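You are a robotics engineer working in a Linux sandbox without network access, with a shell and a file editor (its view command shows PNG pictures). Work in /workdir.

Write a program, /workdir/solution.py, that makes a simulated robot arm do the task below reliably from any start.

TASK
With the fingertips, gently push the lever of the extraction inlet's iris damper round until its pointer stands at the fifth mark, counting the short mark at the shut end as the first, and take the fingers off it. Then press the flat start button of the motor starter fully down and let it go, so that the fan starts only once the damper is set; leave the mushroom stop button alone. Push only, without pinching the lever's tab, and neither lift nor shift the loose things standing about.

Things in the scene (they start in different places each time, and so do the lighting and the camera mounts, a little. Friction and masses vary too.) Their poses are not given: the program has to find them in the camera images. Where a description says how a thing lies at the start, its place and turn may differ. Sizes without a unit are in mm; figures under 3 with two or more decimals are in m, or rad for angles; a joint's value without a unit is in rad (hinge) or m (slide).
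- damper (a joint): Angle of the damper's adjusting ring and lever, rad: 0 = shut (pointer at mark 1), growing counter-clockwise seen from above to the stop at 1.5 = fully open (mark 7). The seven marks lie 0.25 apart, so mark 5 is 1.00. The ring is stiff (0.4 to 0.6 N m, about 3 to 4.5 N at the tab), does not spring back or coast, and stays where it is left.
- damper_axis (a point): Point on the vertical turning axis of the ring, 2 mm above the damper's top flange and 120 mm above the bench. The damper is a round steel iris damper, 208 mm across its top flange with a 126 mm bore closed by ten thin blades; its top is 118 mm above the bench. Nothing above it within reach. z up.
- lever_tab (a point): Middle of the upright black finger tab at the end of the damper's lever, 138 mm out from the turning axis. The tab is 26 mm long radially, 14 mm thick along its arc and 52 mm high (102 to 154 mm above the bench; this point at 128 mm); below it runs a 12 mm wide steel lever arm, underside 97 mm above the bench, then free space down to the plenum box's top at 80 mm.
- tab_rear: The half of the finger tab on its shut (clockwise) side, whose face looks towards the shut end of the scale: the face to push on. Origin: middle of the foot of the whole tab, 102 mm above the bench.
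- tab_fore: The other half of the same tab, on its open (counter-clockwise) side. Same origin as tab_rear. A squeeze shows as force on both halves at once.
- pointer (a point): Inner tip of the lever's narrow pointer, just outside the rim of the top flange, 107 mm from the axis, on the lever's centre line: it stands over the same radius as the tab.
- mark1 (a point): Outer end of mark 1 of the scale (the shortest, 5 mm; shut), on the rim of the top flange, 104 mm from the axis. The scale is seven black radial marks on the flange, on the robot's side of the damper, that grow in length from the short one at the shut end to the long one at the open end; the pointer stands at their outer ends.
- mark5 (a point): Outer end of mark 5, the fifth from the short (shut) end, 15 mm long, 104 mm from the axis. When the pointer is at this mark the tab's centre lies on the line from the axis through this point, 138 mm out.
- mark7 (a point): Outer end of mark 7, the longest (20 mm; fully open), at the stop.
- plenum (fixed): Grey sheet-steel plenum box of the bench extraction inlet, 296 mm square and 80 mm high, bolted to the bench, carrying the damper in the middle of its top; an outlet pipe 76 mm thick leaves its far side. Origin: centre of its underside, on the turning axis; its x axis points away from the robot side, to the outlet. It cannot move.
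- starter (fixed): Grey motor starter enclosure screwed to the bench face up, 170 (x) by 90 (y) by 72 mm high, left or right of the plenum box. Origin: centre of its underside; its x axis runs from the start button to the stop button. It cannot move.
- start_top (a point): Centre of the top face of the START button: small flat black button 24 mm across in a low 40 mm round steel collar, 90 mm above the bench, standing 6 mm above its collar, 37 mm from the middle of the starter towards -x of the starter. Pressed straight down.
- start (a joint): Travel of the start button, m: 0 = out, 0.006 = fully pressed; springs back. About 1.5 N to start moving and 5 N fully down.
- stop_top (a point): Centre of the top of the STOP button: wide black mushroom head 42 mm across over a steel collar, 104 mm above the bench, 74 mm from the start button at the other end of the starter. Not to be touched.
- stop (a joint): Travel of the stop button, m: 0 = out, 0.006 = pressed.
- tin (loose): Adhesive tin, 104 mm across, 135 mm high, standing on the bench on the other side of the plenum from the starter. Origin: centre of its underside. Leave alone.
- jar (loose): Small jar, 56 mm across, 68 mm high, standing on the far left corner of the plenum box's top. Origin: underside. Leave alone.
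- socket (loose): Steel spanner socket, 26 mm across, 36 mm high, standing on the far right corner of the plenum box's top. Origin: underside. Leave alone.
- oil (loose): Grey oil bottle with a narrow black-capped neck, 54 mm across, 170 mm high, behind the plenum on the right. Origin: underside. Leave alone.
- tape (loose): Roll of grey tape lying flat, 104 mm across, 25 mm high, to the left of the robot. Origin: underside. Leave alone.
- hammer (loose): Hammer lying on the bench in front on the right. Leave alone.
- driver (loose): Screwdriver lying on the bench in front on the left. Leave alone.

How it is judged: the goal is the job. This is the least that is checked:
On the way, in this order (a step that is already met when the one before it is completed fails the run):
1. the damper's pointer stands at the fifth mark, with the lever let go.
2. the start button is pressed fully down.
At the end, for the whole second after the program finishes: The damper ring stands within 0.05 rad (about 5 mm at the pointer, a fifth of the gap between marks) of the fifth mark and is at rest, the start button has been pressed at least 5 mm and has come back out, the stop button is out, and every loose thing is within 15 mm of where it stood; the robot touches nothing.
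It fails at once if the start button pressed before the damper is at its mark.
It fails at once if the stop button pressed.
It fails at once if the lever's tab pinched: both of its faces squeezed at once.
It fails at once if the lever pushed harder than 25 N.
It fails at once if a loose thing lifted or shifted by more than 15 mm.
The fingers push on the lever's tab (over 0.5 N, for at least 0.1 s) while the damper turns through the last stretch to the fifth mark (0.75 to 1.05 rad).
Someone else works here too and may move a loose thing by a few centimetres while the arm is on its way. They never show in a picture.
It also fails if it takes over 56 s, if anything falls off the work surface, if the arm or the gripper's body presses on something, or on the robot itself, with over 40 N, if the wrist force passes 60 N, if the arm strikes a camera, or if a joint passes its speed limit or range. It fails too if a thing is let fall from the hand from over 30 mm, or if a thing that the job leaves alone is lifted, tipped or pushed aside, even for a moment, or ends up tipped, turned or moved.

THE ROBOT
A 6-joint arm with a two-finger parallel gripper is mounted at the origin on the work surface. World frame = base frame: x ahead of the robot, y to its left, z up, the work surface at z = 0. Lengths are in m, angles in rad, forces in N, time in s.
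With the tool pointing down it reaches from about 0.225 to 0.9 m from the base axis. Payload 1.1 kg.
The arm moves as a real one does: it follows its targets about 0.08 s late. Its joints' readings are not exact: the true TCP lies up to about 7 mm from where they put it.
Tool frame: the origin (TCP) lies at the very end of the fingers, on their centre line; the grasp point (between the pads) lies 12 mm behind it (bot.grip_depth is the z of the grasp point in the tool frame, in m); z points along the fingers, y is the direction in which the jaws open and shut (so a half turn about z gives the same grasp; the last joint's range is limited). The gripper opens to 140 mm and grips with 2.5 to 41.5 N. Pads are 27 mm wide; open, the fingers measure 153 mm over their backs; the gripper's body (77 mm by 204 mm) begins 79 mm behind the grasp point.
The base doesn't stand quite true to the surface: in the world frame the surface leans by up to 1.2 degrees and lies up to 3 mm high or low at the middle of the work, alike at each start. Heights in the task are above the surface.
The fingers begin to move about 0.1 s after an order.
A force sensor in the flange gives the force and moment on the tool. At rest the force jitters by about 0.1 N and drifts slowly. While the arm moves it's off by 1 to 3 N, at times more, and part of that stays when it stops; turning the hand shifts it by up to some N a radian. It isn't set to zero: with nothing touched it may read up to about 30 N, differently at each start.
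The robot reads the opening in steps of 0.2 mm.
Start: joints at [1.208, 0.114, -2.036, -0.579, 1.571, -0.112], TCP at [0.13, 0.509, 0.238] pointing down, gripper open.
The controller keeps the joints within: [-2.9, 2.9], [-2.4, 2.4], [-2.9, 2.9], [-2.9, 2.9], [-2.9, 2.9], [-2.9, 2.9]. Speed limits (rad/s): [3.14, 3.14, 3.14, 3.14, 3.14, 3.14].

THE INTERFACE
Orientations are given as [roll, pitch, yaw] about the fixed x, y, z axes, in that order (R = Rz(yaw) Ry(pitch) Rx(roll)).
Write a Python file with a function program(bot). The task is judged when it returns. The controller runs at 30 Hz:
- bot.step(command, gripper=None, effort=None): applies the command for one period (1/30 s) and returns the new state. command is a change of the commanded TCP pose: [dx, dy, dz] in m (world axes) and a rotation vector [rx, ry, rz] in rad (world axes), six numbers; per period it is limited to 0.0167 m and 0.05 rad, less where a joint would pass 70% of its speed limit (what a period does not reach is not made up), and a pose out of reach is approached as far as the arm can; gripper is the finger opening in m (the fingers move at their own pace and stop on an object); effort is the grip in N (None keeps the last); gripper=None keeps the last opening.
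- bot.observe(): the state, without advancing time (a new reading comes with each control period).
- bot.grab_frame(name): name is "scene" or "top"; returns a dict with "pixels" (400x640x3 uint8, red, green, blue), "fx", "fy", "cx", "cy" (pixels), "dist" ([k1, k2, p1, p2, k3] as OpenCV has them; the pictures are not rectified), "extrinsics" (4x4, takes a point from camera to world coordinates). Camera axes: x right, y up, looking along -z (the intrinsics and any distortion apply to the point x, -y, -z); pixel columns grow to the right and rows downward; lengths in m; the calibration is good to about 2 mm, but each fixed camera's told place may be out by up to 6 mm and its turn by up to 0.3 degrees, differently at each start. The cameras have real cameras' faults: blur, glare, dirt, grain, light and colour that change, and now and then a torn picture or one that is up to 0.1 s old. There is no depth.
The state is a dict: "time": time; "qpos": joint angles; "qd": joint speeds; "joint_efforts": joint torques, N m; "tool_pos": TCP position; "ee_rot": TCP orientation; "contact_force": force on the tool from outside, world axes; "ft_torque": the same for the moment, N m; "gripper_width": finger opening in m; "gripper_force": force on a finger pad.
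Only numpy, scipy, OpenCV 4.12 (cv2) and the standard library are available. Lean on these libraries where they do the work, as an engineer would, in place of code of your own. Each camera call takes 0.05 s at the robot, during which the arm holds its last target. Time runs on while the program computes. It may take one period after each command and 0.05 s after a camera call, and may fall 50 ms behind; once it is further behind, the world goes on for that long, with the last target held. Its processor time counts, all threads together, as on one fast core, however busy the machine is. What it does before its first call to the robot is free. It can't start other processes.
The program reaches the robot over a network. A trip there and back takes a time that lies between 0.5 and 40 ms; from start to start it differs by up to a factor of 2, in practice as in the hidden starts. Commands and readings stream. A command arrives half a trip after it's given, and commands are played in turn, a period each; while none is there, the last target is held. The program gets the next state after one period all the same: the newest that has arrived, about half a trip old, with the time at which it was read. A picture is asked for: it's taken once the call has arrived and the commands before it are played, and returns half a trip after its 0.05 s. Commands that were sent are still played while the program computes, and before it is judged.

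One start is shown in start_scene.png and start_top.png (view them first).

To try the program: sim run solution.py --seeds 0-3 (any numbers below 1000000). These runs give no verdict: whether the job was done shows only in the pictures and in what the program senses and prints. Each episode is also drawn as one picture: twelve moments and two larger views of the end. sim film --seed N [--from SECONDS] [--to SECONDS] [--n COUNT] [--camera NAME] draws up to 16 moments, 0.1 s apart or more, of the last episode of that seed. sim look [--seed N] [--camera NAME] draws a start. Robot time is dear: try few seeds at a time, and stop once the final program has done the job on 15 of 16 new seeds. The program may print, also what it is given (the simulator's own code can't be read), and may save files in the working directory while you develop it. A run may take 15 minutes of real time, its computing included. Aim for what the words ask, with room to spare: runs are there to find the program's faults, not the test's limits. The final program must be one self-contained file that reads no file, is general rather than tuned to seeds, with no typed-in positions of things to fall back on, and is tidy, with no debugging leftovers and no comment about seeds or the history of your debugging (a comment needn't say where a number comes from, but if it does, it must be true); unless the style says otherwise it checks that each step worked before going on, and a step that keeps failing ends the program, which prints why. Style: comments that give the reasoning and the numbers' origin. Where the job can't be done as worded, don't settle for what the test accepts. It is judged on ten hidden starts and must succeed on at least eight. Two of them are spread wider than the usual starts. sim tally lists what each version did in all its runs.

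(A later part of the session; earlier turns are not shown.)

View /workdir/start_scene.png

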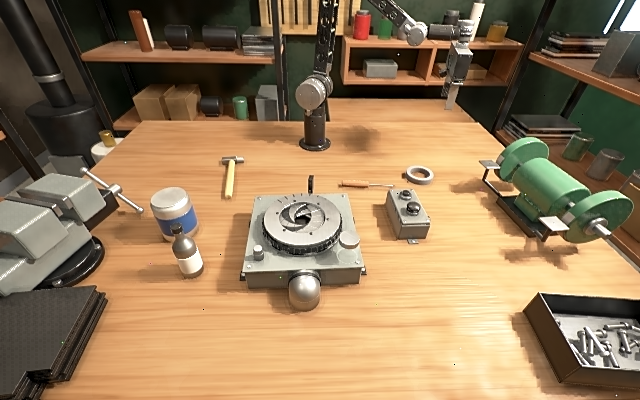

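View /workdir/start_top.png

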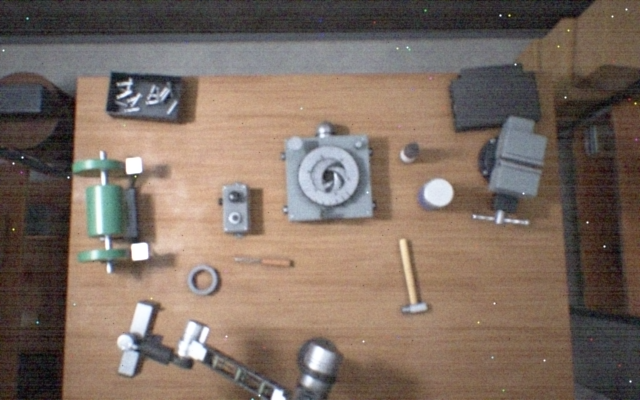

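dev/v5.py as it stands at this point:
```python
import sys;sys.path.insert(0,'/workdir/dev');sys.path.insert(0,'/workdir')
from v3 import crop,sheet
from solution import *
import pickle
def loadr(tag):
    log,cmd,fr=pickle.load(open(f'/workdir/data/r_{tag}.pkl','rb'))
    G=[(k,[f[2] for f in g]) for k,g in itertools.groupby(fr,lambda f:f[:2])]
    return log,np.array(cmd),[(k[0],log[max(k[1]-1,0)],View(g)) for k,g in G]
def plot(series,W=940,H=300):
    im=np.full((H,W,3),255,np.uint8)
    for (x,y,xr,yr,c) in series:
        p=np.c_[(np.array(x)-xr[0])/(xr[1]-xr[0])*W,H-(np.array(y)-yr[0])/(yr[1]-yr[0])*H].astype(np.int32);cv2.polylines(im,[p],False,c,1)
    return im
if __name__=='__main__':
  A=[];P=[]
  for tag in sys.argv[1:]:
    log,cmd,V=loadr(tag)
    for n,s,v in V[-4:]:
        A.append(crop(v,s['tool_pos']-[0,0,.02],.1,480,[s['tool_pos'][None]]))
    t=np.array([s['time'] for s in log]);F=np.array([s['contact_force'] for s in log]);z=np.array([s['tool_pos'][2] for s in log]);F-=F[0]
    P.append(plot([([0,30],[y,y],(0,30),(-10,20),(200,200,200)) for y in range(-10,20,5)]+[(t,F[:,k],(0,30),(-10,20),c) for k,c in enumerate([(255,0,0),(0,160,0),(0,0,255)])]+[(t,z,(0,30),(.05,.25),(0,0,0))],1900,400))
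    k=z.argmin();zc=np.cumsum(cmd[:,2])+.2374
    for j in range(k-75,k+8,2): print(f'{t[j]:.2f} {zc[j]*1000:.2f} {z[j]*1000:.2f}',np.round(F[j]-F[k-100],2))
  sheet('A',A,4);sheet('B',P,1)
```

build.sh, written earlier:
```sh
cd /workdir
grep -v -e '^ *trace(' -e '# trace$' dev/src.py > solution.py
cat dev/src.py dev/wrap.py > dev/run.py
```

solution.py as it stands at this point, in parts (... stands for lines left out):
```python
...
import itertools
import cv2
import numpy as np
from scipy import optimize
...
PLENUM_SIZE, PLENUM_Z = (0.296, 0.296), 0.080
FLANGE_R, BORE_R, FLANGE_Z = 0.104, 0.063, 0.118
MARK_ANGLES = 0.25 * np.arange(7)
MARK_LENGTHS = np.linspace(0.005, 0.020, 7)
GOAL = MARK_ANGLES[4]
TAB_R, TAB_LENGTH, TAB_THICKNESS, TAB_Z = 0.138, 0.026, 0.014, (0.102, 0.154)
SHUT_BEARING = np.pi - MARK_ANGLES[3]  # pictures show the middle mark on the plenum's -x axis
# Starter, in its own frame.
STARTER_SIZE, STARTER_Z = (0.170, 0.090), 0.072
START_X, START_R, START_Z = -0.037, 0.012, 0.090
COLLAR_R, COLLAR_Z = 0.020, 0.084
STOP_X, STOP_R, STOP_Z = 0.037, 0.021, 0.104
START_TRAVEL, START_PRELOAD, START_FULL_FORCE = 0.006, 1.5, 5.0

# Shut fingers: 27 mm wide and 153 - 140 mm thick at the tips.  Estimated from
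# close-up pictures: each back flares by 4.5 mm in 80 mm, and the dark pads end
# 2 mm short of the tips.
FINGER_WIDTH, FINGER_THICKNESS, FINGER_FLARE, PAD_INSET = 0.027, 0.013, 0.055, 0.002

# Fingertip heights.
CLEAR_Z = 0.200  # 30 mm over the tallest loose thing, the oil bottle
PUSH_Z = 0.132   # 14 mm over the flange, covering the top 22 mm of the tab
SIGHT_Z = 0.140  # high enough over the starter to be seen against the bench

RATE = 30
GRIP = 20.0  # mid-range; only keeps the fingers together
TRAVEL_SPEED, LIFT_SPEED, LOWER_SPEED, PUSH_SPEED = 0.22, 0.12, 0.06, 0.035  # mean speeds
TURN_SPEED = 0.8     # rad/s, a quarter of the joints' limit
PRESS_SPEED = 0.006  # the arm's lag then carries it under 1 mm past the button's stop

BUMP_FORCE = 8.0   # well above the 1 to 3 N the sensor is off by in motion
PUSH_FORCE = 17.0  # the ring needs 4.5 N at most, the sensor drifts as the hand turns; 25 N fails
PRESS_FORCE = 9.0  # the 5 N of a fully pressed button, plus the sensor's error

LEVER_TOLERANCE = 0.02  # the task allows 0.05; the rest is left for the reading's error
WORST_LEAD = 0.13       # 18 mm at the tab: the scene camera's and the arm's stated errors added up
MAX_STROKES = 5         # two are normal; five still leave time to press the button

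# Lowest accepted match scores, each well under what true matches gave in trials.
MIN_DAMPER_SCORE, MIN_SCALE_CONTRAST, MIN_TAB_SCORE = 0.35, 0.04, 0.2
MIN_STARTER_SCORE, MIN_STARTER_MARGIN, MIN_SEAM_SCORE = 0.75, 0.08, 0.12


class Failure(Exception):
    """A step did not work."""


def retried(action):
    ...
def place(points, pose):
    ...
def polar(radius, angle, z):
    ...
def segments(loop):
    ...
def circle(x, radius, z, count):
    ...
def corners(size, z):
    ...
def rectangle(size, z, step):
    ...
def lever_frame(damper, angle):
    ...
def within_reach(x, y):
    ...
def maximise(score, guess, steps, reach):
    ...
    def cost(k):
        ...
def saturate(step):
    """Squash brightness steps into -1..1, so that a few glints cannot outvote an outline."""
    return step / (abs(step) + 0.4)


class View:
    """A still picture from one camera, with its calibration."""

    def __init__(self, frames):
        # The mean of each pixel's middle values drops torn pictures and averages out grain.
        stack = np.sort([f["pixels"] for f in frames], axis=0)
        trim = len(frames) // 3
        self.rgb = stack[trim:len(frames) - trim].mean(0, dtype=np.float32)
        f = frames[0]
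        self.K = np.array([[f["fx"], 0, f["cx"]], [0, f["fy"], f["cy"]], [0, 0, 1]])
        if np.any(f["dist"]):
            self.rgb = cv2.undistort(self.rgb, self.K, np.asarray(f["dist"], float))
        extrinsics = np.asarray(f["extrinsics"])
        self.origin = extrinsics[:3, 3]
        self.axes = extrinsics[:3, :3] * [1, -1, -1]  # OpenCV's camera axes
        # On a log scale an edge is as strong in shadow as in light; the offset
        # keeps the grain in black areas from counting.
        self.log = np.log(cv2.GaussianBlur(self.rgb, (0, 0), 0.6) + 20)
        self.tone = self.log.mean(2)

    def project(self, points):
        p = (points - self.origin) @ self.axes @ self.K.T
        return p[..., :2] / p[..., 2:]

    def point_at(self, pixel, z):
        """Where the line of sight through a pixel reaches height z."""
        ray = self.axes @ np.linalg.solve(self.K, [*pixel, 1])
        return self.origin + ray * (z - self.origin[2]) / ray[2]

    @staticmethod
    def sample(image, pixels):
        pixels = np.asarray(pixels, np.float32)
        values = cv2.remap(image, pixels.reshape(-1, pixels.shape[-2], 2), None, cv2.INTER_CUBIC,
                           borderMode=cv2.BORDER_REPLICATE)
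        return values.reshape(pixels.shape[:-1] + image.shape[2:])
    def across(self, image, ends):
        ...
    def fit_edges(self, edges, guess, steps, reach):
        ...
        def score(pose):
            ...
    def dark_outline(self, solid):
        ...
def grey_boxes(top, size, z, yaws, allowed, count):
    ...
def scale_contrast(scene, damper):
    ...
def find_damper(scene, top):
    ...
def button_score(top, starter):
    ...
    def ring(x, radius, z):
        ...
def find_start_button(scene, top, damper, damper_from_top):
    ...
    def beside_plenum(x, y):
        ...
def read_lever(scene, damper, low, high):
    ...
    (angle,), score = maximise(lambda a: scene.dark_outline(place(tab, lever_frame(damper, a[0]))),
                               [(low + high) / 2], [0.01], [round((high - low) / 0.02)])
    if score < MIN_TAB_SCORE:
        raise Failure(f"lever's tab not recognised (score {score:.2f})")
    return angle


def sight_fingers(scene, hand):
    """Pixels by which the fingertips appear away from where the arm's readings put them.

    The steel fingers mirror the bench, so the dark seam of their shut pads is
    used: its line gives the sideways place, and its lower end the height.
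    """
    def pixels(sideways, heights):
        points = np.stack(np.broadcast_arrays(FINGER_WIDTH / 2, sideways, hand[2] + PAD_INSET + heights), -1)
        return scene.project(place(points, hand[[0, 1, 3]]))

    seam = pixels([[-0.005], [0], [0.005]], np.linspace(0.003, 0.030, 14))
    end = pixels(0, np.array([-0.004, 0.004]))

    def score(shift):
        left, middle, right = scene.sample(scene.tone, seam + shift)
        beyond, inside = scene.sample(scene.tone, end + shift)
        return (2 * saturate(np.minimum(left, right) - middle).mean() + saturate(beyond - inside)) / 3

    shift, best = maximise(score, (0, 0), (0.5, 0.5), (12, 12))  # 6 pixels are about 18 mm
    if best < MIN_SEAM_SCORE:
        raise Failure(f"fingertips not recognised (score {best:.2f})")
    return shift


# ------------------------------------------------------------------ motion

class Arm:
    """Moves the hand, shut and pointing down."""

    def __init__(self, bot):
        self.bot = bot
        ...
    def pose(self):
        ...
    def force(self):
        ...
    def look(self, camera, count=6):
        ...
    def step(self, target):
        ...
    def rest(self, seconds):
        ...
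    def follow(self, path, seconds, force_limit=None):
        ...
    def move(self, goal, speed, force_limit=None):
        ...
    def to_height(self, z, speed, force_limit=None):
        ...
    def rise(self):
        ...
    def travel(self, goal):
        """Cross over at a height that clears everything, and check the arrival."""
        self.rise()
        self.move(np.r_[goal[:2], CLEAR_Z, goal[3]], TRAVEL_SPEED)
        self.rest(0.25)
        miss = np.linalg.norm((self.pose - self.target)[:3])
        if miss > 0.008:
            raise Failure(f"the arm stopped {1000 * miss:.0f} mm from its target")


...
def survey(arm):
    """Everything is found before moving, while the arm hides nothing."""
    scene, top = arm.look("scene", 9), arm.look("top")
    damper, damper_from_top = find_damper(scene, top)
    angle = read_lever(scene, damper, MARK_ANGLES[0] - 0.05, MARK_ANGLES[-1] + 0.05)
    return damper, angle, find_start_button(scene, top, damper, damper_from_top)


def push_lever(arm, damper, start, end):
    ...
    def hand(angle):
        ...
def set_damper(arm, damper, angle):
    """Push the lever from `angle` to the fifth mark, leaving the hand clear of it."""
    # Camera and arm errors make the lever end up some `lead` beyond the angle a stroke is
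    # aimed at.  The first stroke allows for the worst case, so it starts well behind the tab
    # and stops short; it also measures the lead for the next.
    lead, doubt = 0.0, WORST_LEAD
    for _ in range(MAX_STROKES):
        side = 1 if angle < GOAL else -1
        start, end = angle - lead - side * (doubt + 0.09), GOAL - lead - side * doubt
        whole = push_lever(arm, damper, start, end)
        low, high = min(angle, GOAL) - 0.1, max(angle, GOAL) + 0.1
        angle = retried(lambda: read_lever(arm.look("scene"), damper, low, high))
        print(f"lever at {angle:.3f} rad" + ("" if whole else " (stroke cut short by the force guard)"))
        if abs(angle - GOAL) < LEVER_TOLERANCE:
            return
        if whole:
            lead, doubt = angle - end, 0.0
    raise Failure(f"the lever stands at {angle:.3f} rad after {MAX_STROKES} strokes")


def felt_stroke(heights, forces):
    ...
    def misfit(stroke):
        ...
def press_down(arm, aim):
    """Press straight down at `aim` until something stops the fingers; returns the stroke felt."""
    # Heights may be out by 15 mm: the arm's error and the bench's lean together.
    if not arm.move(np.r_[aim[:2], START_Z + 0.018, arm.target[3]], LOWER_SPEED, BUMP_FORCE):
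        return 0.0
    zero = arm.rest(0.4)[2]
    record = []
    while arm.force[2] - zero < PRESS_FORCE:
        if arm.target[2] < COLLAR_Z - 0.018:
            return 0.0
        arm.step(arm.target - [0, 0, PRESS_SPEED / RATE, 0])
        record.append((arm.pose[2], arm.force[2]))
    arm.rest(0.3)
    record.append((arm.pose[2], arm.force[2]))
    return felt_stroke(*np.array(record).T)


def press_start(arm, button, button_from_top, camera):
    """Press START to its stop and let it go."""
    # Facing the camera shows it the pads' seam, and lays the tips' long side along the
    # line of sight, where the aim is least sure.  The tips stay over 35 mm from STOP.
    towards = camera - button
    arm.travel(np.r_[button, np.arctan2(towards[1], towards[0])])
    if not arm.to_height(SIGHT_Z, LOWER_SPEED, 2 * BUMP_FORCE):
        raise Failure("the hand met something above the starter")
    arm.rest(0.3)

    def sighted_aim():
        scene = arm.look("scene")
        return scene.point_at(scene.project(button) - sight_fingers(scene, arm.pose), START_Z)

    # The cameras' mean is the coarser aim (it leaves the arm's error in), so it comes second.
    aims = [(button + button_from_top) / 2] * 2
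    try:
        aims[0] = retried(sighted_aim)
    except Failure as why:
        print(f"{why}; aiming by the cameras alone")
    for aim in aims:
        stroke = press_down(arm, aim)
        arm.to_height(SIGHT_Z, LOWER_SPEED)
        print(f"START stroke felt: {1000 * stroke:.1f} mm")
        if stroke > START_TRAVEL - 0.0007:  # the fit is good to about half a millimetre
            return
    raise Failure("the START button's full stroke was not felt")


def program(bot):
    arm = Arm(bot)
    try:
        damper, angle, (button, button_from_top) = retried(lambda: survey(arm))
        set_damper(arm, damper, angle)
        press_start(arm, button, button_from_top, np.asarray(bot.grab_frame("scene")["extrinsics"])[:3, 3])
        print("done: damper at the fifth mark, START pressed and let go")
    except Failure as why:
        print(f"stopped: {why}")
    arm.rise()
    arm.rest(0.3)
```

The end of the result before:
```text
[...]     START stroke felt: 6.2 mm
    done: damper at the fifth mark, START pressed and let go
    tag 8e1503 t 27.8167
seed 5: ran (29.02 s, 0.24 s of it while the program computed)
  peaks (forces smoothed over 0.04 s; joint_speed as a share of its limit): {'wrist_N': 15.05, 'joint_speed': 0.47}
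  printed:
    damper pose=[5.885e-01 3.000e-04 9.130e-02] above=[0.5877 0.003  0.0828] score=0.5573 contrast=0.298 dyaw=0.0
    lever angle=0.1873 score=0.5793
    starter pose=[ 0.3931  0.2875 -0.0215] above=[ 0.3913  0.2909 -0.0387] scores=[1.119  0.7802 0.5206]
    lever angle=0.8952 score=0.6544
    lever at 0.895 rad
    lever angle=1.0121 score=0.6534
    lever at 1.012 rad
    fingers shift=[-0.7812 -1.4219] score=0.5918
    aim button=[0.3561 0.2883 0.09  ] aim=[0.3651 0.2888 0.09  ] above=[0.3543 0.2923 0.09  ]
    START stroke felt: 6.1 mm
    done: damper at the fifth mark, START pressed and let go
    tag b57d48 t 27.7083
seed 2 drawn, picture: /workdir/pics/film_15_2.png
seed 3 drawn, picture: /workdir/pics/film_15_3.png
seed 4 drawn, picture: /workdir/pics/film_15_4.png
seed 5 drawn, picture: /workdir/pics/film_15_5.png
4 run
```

```bash
cd /workdir; cat > dev/v7.py <<'E'
import sys;sys.path.insert(0,'/workdir/dev')
from v5 import *
A=[]
for tag in sys.argv[1:]:
    log,cmd,V=loadr(tag)
    S,T=V[0][2],V[1][2];D,Dt=find_damper(S,T);b,_=find_start_button(S,T,D,Dt)
    sc=[v for v in V[2:] if v[0]=='scene']
    x,y=np.meshgrid(np.linspace(.17,.06,384),np.linspace(.055,-.055,384),indexing='ij')
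    v=sc[-1][2];o=v.sample(v.rgb,v.project(place(np.stack([x,y,0*x+FLANGE_Z],-1),lever_frame(D,1.0))));A.append((o*230/np.percentile(o,97)).clip(0,255).astype(np.uint8))
    p=np.r_[sc[-2][1]['tool_pos'],sc[-2][1]['ee_rot'][2]];sh=sight_fingers(sc[-2][2],p)
    A.append(crop(sc[-2][2],p[:3],.04,384,[sc[-2][2].project(place([[.0135,0,p[2]+z] for z in(0,.03)],p[[0,1,3]]))+sh]))
    ring=place(circle(0,.012,.09,16),np.r_[b[:2],0])
    A.append(crop(S,b,.04,384,[ring]));A.append(crop(v,b,.04,384,[ring-[0,0,.006]]))
    z=np.array([s['tool_pos'][2] for s in log]);print(tag,'bottom z',z.min())
sheet('A',A,4)
E
python3 dev/v7.py fa99d3 1185d1 8e1503 b57d48
```

View /workdir/pics/A.png

View /workdir/pics/film_15_2.png

```text
fa99d3 bottom z 0.08212761860913667
1185d1 bottom z 0.08140259910653053
8e1503 bottom z 0.08166119888090383
b57d48 bottom z 0.08128365638955053
```

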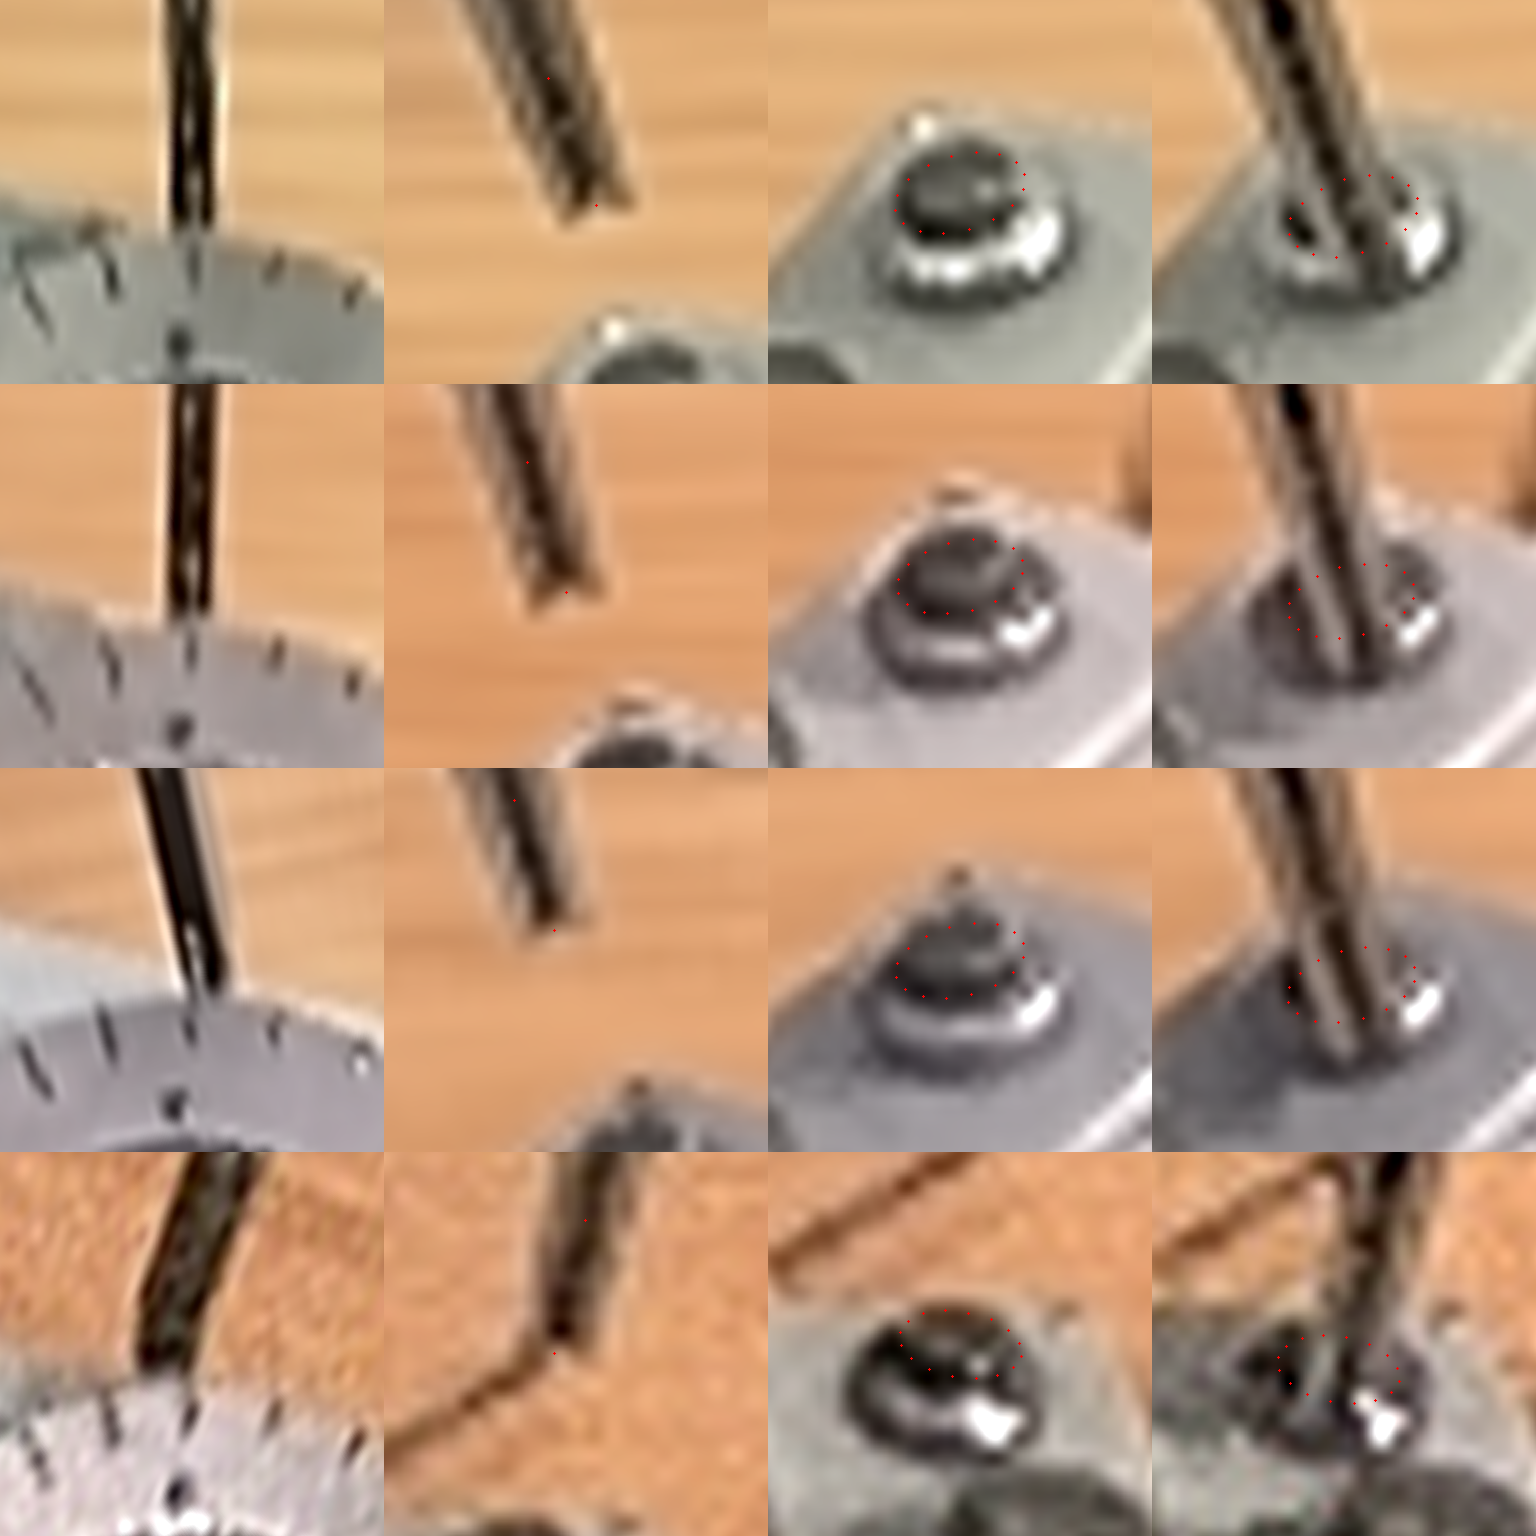

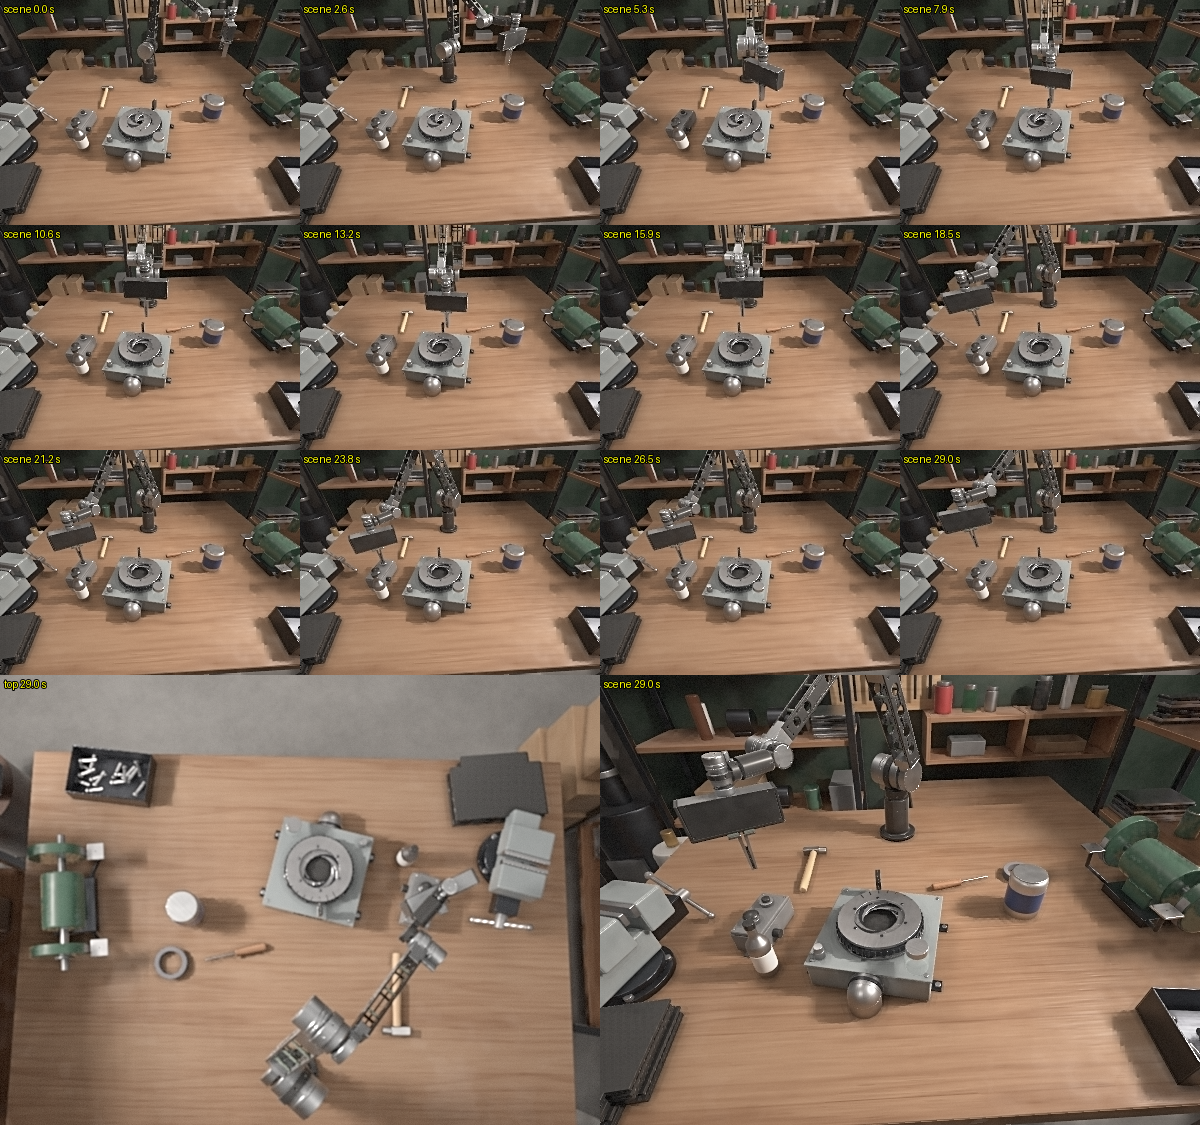

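```bash
cd /workdir; python3 - <<'E'
s=open('dev/src.py').read()
def r(a,b):
    global s
    assert s.count(a)==1,a
    s=s.replace(a,b)
r('''    return damper, angle, find_start_button(scene, top, damper, damper_from_top)
''','''    button, button_from_top = find_start_button(scene, top, damper, damper_from_top)
    return damper, angle, button, button_from_top, scene.origin
''')
r('''    """Everything is found before moving, while the arm hides nothing."""''','''    """Find everything before moving, while the arm hides nothing.

    The damper and the starter are bolted down, so their places stay good; the loose
    things need no finding, since the hand only comes down over those two.
    """''')
r('damper, angle, (button, button_from_top) = retried','damper, angle, button, button_from_top, camera = retried')
r('np.asarray(bot.grab_frame("scene")["extrinsics"])[:3, 3])','camera)')
r('(doubt + 0.09)','(doubt + RUN_UP)')
r('''MAX_STROKES = 5         # two are normal; five still leave time to press the button
''','''RUN_UP = 0.09           # the fingers come down a further 12 mm behind the tab
MAX_STROKES = 5         # two are normal; five still leave time to press the button
MIN_STROKE = 0.0055     # the felt stroke includes a little give at the stop; 5 mm are required
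''')
r('if stroke > START_TRAVEL - 0.0007:  # the fit is good to about half a millimetre','if stroke > MIN_STROKE:')
r('''    # Heights may be out by 15 mm: the arm's error and the bench's lean together.
''','''    # The search spans 18 mm either way: the arm's error, the bench's height and its lean.
''')
r('''    if not arm.to_height(SIGHT_Z, LOWER_SPEED, 2 * BUMP_FORCE):''','''    if not arm.to_height(SIGHT_Z, LOWER_SPEED, 2 * BUMP_FORCE):  # no retry here, so a wider guard''')
r('''    if miss > 0.008:''','''    if miss > 0.008:  # it normally settles within about 1 mm''')
open('dev/src.py','w').write(s)
E
sh dev/build.sh
cat dev/run.py > dev/fault.py; cat >> dev/fault.py <<'E'
_pl,_pd,_n=push_lever,press_down,[0,0]
def push_lever(arm,damper,start,end):
    _n[0]+=1
    if _n[0]==2:
        ok=_pl(arm,damper,start,end+0.06); return False
    return _pl(arm,damper,start,end)
def press_down(arm,aim):
    _n[1]+=1
    return _pd(arm,aim+([-0.038,0,0] if _n[1]==1 else [0,0,0]))
E
sim run dev/fault.py --seeds 7; sim run dev/run.py --seeds 0
```

```text
seed 7: ran (36.21 s, 0.49 s of it while the program computed)
  peaks (forces smoothed over 0.04 s; joint_speed as a share of its limit): {'wrist_N': 14.09, 'joint_speed': 0.3}
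  printed:
    damper pose=[ 0.6829  0.1208 -0.3598] above=[ 0.693   0.1136 -0.3645] score=0.5757 contrast=0.2153 dyaw=0.012
    lever angle=-0.0062 score=0.5809
    starter pose=[ 0.5204 -0.2795 -0.1063] above=[ 0.5259 -0.2825 -0.0873] scores=[0.9704 0.6409 0.6371]
    lever angle=0.8434 score=0.5802
    lever at 0.843 rad
    lever angle=1.0517 score=0.5114
    lever at 1.052 rad (stroke cut short by the force guard)
    lever angle=1.0021 score=0.5445
    lever at 1.002 rad
    fingers shift=[ 0.093  -3.9486] score=0.5754
    aim button=[ 0.4836 -0.2756  0.09  ] aim=[ 0.5027 -0.2731  0.09  ] above=[ 0.4891 -0.2793  0.09  ]
    START stroke felt: 6.4 mm
    done: damper at the fifth mark, START pressed and let go
    tag 967765 t 34.9
seed 7 drawn, picture: /workdir/pics/film_16_7.png
1 run
seed 0: ran (28.02 s, 0.34 s of it while the program computed)
  peaks (forces smoothed over 0.04 s; joint_speed as a share of its limit): {'wrist_N': 12.15, 'joint_speed': 0.3}
  printed:
    damper pose=[ 0.5484 -0.0664  0.0224] above=[ 0.5607 -0.0641  0.0143] score=0.4949 contrast=0.1395 dyaw=0.012
    lever angle=0.5434 score=0.4428
    starter pose=[ 0.5471 -0.3924  0.3745] above=[ 0.5522 -0.3894  0.368 ] scores=[1.0593 0.6627 0.6093]
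    lever angle=0.8723 score=0.5554
    lever at 0.872 rad
    lever angle=0.9924 score=0.5367
    lever at 0.992 rad
    fingers shift=[-2.2113 -4.4391] score=0.5541
    aim button=[ 0.5127 -0.406   0.09  ] aim=[ 0.5335 -0.3935  0.09  ] above=[ 0.5176 -0.4027  0.09  ]
    START stroke felt: 6.4 mm
    done: damper at the fifth mark, START pressed and let go
    tag 346bf0 t 26.7167
seed 0 drawn, picture: /workdir/pics/film_17_0.png
1 run
```

```bash
cd /workdir; python3 dev/v7.py 967765 346bf0; cp pics/A.png pics/C.png; python3 - <<'E'
import sys;sys.path.insert(0,'/workdir/dev')
from v5 import *
log,cmd,V=loadr('967765')
z=np.array([s['tool_pos'][2] for s in log]);k=z.argmin();F=np.array([s['contact_force'] for s in log])
for j in range(k-90,k+4,3): print(np.round(log[j]['tool_pos']*1000,1),np.round(F[j]-F[k-100],1))
E
```

View /workdir/pics/C.png

```text
967765 bottom z 0.08208527863161204
346bf0 bottom z 0.0819021850317256
[ 465.  -272.4   97.5] [0.4 0.8 0.1]
[ 465.  -272.4   96.9] [0.5 0.9 0.2]
[ 465.  -272.4   96.3] [0.2 0.9 0.6]
[ 465.  -272.4   95.7] [-0.3  0.2  0.6]
[ 465.  -272.4   95.1] [ 0.2  0.4 -0.2]
[ 465.  -272.4   94.5] [0.4 0.6 0.8]
[ 465.  -272.4   93.9] [ 0.5  0.6 -0.1]
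[ 465.  -272.4   93.3] [0.  1.3 0.1]
[ 465.  -272.4   92.7] [ 0.2  1.  -0.1]
[ 465.  -272.4   92.1] [ 0.6  0.7 -0.3]
[ 465.  -272.4   91.5] [ 0.4  0.5 -0.3]
[ 465.  -272.4   90.9] [ 0.8  0.4 -0.6]
[ 465.  -272.4   90.3] [ 0.9  0.  -0.2]
[ 465.  -272.4   89.7] [0.9 0.6 0.1]
[ 465.  -272.4   89.1] [0.5 0.6 0.4]
[ 465.  -272.4   88.5] [ 0.4  0.5 -0.2]
[ 465.  -272.4   88. ] [-0.2  0.9  1.3]
[ 465.  -272.4   87.5] [-0.5  1.5  2.2]
[ 465.  -272.4   86.9] [-0.5  1.4  2.2]
[ 465.  -272.4   86.3] [-1.   1.7  2.2]
[ 465.  -272.4   85.7] [-1.3  1.6  3. ]
[ 465.  -272.4   85.1] [-1.   2.1  3.8]
[ 465.1 -272.4   84.5] [-1.1  2.5  3.9]
[ 465.1 -272.4   83.9] [-1.4  2.6  4.3]
[ 465.1 -272.4   83.3] [-1.2  2.5  4.5]
[ 465.1 -272.4   82.7] [-1.4  3.4  4.7]
[ 465.1 -272.5   82.2] [-3.7  4.2  8.4]
[ 465.2 -272.5   82.1] [-5.8  5.6 12. ]
[ 465.2 -272.5   82.1] [-5.4  5.3 11.8]
[ 465.2 -272.5   82.1] [-5.5  5.6 12. ]
[ 465.2 -272.5   82.1] [-5.4  5.7 12.1]
[ 465.  -272.4   82.4] [0.4 1.4 4.4]
```

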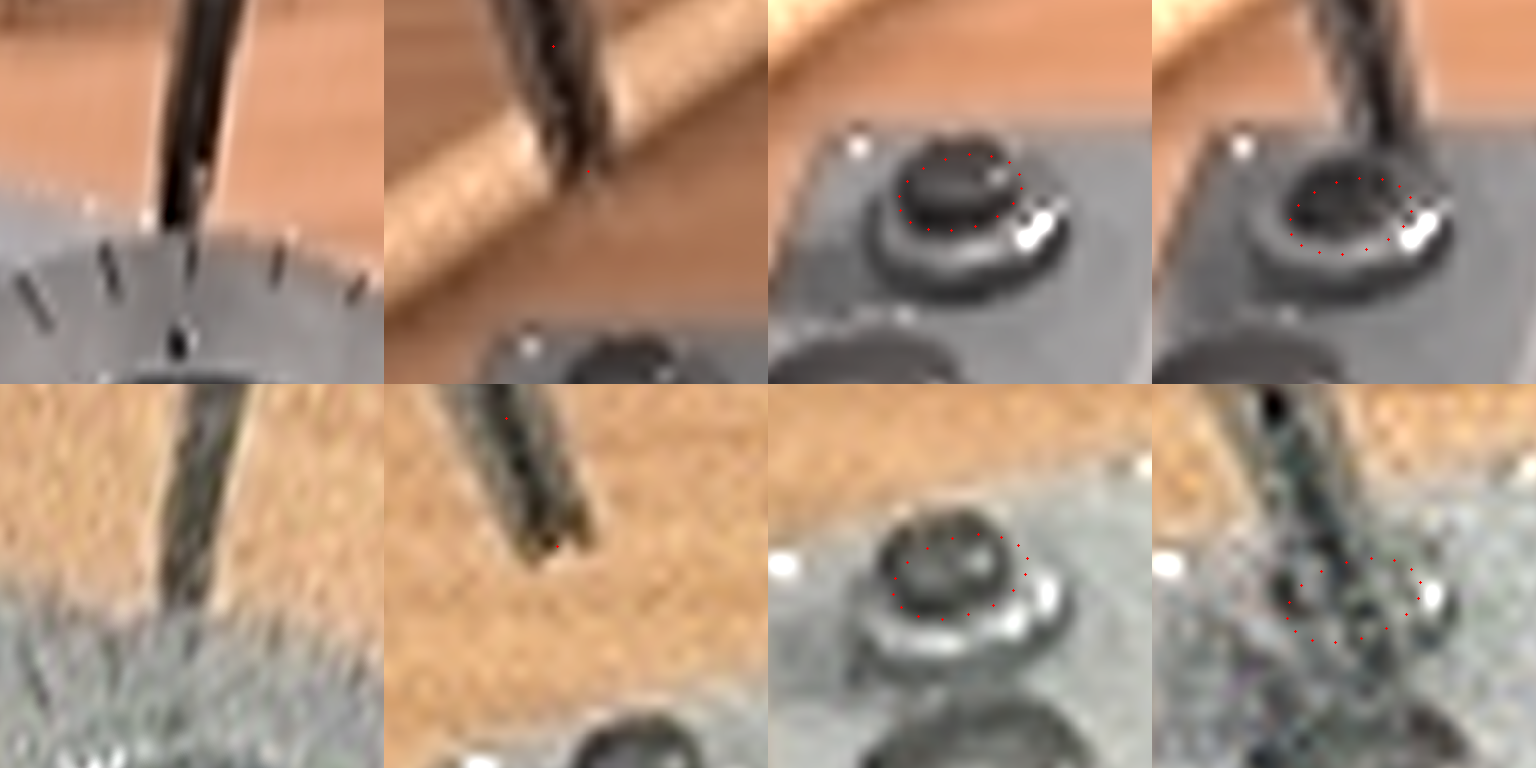

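```bash
cd /workdir; python3 - <<'E'
s=open('dev/src.py').read()
def r(a,b):
    global s
    assert s.count(a)==1,a
    s=s.replace(a,b)
def between(a,b,new):
    global s
    i=s.index(a);j=s.index(b,i);s=s[:i]+new+s[j:]
between('def sight_fingers','# ------------------------------------------------------------------ motion','''def sight_fingers(scene, hand):
    """How far to their side the fingers appear from where the arm's readings put them.

    The hand must face the camera.  The steel fingers mirror the bench, so it is the
    dark seam of their shut pads that is looked for, against the steel 5 mm to each side.
    """
    heights = hand[2] + np.linspace(0.010, 0.030, 11)  # the middle of the pads
    lines = np.stack(np.broadcast_arrays(FINGER_WIDTH / 2, [[-0.005], [0], [0.005]], heights), -1)

    def score(offset):
        points = place(lines + [0, offset[0], 0], hand[[0, 1, 3]])
        left, seam, right = scene.sample(scene.tone, scene.project(points))
        return saturate(np.minimum(left, right) - seam).mean()

    (offset,), best = maximise(score, [0], [0.001], [18])  # the camera's and the arm's errors added up
    trace("fingers", offset=offset, score=best, alt=max(score([o]) for o in np.arange(-.018, .018, .001) if abs(o - offset) > .004))
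    if best < MIN_SEAM_SCORE:
        raise Failure(f"fingertips not recognised (score {best:.2f})")
    return offset


''')
between('    def point_at','    @staticmethod','')
between('# Shut fingers:','# Fingertip heights','''# Shut fingers: 27 mm wide and 153 - 140 mm thick at the tips.  Estimated from
# close-up pictures: each back flares by 4.5 mm in 80 mm.
FINGER_WIDTH, FINGER_THICKNESS, FINGER_FLARE = 0.027, 0.013, 0.055

''')
between('def press_start','    for aim in aims:','''def press_start(arm, button, button_from_top, camera):
    """Press START to its stop and let it go."""
    # With the hand facing the scene camera, the tips' 13 mm side lies across the line of
    # sight, where sighting them puts the aim right.  Their 27 mm side lies along it, where
    # the two cameras' mean has to do: the tips meet the button up to 25 mm off either way,
    # and it would take 39 mm to touch STOP.
    towards = camera - button
    yaw = np.arctan2(towards[1], towards[0])
    sideways = np.array([-np.sin(yaw), np.cos(yaw), 0])
    rough = (button + button_from_top) / 2
    arm.travel(np.r_[rough, yaw])
    if not arm.to_height(SIGHT_Z, LOWER_SPEED, 2 * BUMP_FORCE):  # no retry here, so a wider guard
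        raise Failure("the hand met something above the starter")
    arm.rest(0.3)

    aims = [rough, rough]  # the second try does without the sighting, in case that misled
    try:
        offset = retried(lambda: sight_fingers(arm.look("scene"), arm.pose))
        aims[0] = rough + sideways * ((button - rough) @ sideways - offset)
    except Failure as why:
        print(f"{why}; aiming by the cameras alone")
    trace("aim", button=button, aim=aims[0], above=button_from_top)
''')
r('MIN_SEAM_SCORE = 0.75, 0.08, 0.12','MIN_SEAM_SCORE = 0.75, 0.08, 0.15')
open('dev/src.py','w').write(s)
s=open('dev/v7.py').read()
r("sc[-2][2].project(place([[.0135,0,p[2]+z] for z in(0,.03)],p[[0,1,3]]))+sh]","place([[.0135,sh,p[2]+z] for z in(.01,.03)],p[[0,1,3]])]")
open('dev/v7.py','w').write(s)
E
sh dev/build.sh
python3 - <<'E'
import sys;sys.path.insert(0,'/workdir/dev')
from v5 import loadr
import run,numpy as np
for tag in 'fa99d3 1185d1 8e1503 b57d48 967765 346bf0'.split():
    log,cmd,V=loadr(tag);n,s,v=V[-2];run.sight_fingers(v,np.r_[s['tool_pos'],s['ee_rot'][2]])
E
cat dev/run.py > dev/fault.py; cat >> dev/fault.py <<'E'
_pd,_n=press_down,[0]
def press_down(arm,aim):
    _n[0]+=1
    return _pd(arm,aim+([-0.038,0,0] if _n[0]==1 else [0,0,0]))
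E
sim run dev/fault.py --seeds 7;  sim run dev/run.py --seeds 8-10
```

```text
fingers offset=0.0024 score=0.5832 alt=0.0137
fingers offset=-0.0025 score=0.5808 alt=0.0031
fingers offset=-0.0022 score=0.3693 alt=0.0073
fingers offset=-0.0038 score=0.5608 alt=0.0292
fingers offset=0.003 score=0.3979 alt=-0.1132
fingers offset=-0.0009 score=0.1911 alt=0.0311
seed 7: ran (40.83 s, 0.28 s of it while the program computed)
  peaks (forces smoothed over 0.04 s; joint_speed as a share of its limit): {'wrist_N': 13.36, 'joint_speed': 0.33}
  printed:
    damper pose=[ 0.6829  0.1208 -0.3598] above=[ 0.693   0.1136 -0.3645] score=0.5757 contrast=0.2153 dyaw=0.012
    lever angle=-0.0062 score=0.5809
    starter pose=[ 0.5204 -0.2795 -0.1063] above=[ 0.5259 -0.2825 -0.0873] scores=[0.9704 0.6409 0.6371]
    lever angle=0.8434 score=0.5845
    lever at 0.843 rad
    lever angle=0.9942 score=0.5259
    lever at 0.994 rad
    fingers offset=0.0032 score=0.4886 alt=-0.1051
    aim button=[ 0.4836 -0.2756  0.09  ] aim=[ 0.4865 -0.278   0.09  ] above=[ 0.4891 -0.2793  0.09  ]
    START stroke felt: 0.0 mm
    START stroke felt: 6.2 mm
    done: damper at the fifth mark, START pressed and let go
    tag 967765 t 39.5167
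seed 7 drawn, picture: /workdir/pics/film_18_7.png
1 run
seed 8: ran (27.72 s, 0.33 s of it while the program computed)
  peaks (forces smoothed over 0.04 s; joint_speed as a share of its limit): {'wrist_N': 12.46, 'joint_speed': 0.42}
  printed:
    damper pose=[0.5793 0.016  0.0347] above=[0.5698 0.0123 0.0257] score=0.4593 contrast=0.1111 dyaw=0.012
    lever angle=0.4388 score=0.4611
    starter pose=[ 0.581   0.3082 -0.172 ] above=[ 0.5653  0.3103 -0.1948] scores=[1.0755 0.7214 0.5033]
    lever angle=0.8906 score=0.5518
    lever at 0.891 rad
    lever angle=1.0159 score=0.5596
    lever at 1.016 rad
    fingers offset=0.0002 score=0.6192 alt=-0.0004
    aim button=[0.5445 0.3146 0.09  ] aim=[0.5377 0.3178 0.09  ] above=[0.529  0.3175 0.09  ]
    START stroke felt: 6.2 mm
    done: damper at the fifth mark, START pressed and let go
    tag 14e8bb t 26.4167
seed 9: ran (5.3 s, 0.97 s of it while the program computed)
  peaks (forces smoothed over 0.04 s; joint_speed as a share of its limit): {'wrist_N': 0.02, 'joint_speed': 0.0}
  printed:
    damper pose=[ 0.5879 -0.1016  0.1142] above=[ 0.597  -0.1018  0.1087] score=0.5291 contrast=0.2888 dyaw=0.002
    lever angle=0.5806 score=0.6183
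    starter pose=[ 0.5129 -0.7091  1.7196] above=[ 0.5248 -0.7016  1.708 ] scores=[0.6341 0.4927 0.4566]
    START button not recognised (score 0.63, next best 0.49); looking again
    damper pose=[ 0.588  -0.1009  0.1202] above=[ 0.5969 -0.1018  0.1119] score=0.5298 contrast=0.2891 dyaw=0.012
    lever angle=0.5794 score=0.6229
    starter pose=[ 0.5209 -0.7091  1.7159] above=[ 0.5225 -0.7048  1.7049] scores=[0.6206 0.5606 0.4674]
    START button not recognised (score 0.62, next best 0.56); looking again
    damper pose=[ 0.588  -0.1008  0.1201] above=[ 0.5971 -0.1017  0.1101] score=0.53 contrast=0.2904 dyaw=0.01
    lever angle=0.5802 score=0.6228
    starter pose=[ 0.5107 -0.6951  1.6446] above=[ 0.5196 -0.7029  1.6704] scores=[0.6179 0.5846 0.4819]
    stopped: START button not recognised (score 0.62, next best 0.58)
    tag 7ca08b t 3.9917
seed 10: ran (29.87 s, 0.35 s of it while the program computed)
  peaks (forces smoothed over 0.04 s; joint_speed as a share of its limit): {'wrist_N': 14.62, 'joint_speed': 0.37}
  printed:
    damper pose=[ 0.5723 -0.0441 -0.2585] above=[ 0.5691 -0.047  -0.2749] score=0.5383 contrast=0.1715 dyaw=0.012
    lever angle=0.1442 score=0.6014
    starter pose=[ 0.4302 -0.3323  0.105 ] above=[ 0.4154 -0.3345  0.098 ] scores=[1.0498 0.7084 0.6724]
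    lever angle=0.8196 score=0.5909
    lever at 0.820 rad
    lever angle=1.0064 score=0.6409
    lever at 1.006 rad
    fingers offset=0.0039 score=0.5734 alt=-0.1278
    aim button=[ 0.3934 -0.3361  0.09  ] aim=[ 0.3879 -0.3423  0.09  ] above=[ 0.3786 -0.3382  0.09  ]
    START stroke felt: 5.5 mm
    done: damper at the fifth mark, START pressed and let go
    tag c4dcfe t 28.5583
seed 8 drawn, picture: /workdir/pics/film_21_8.png
seed 9 drawn, picture: /workdir/pics/film_21_9.png
seed 10 drawn, picture: /workdir/pics/film_21_10.png
3 run
```

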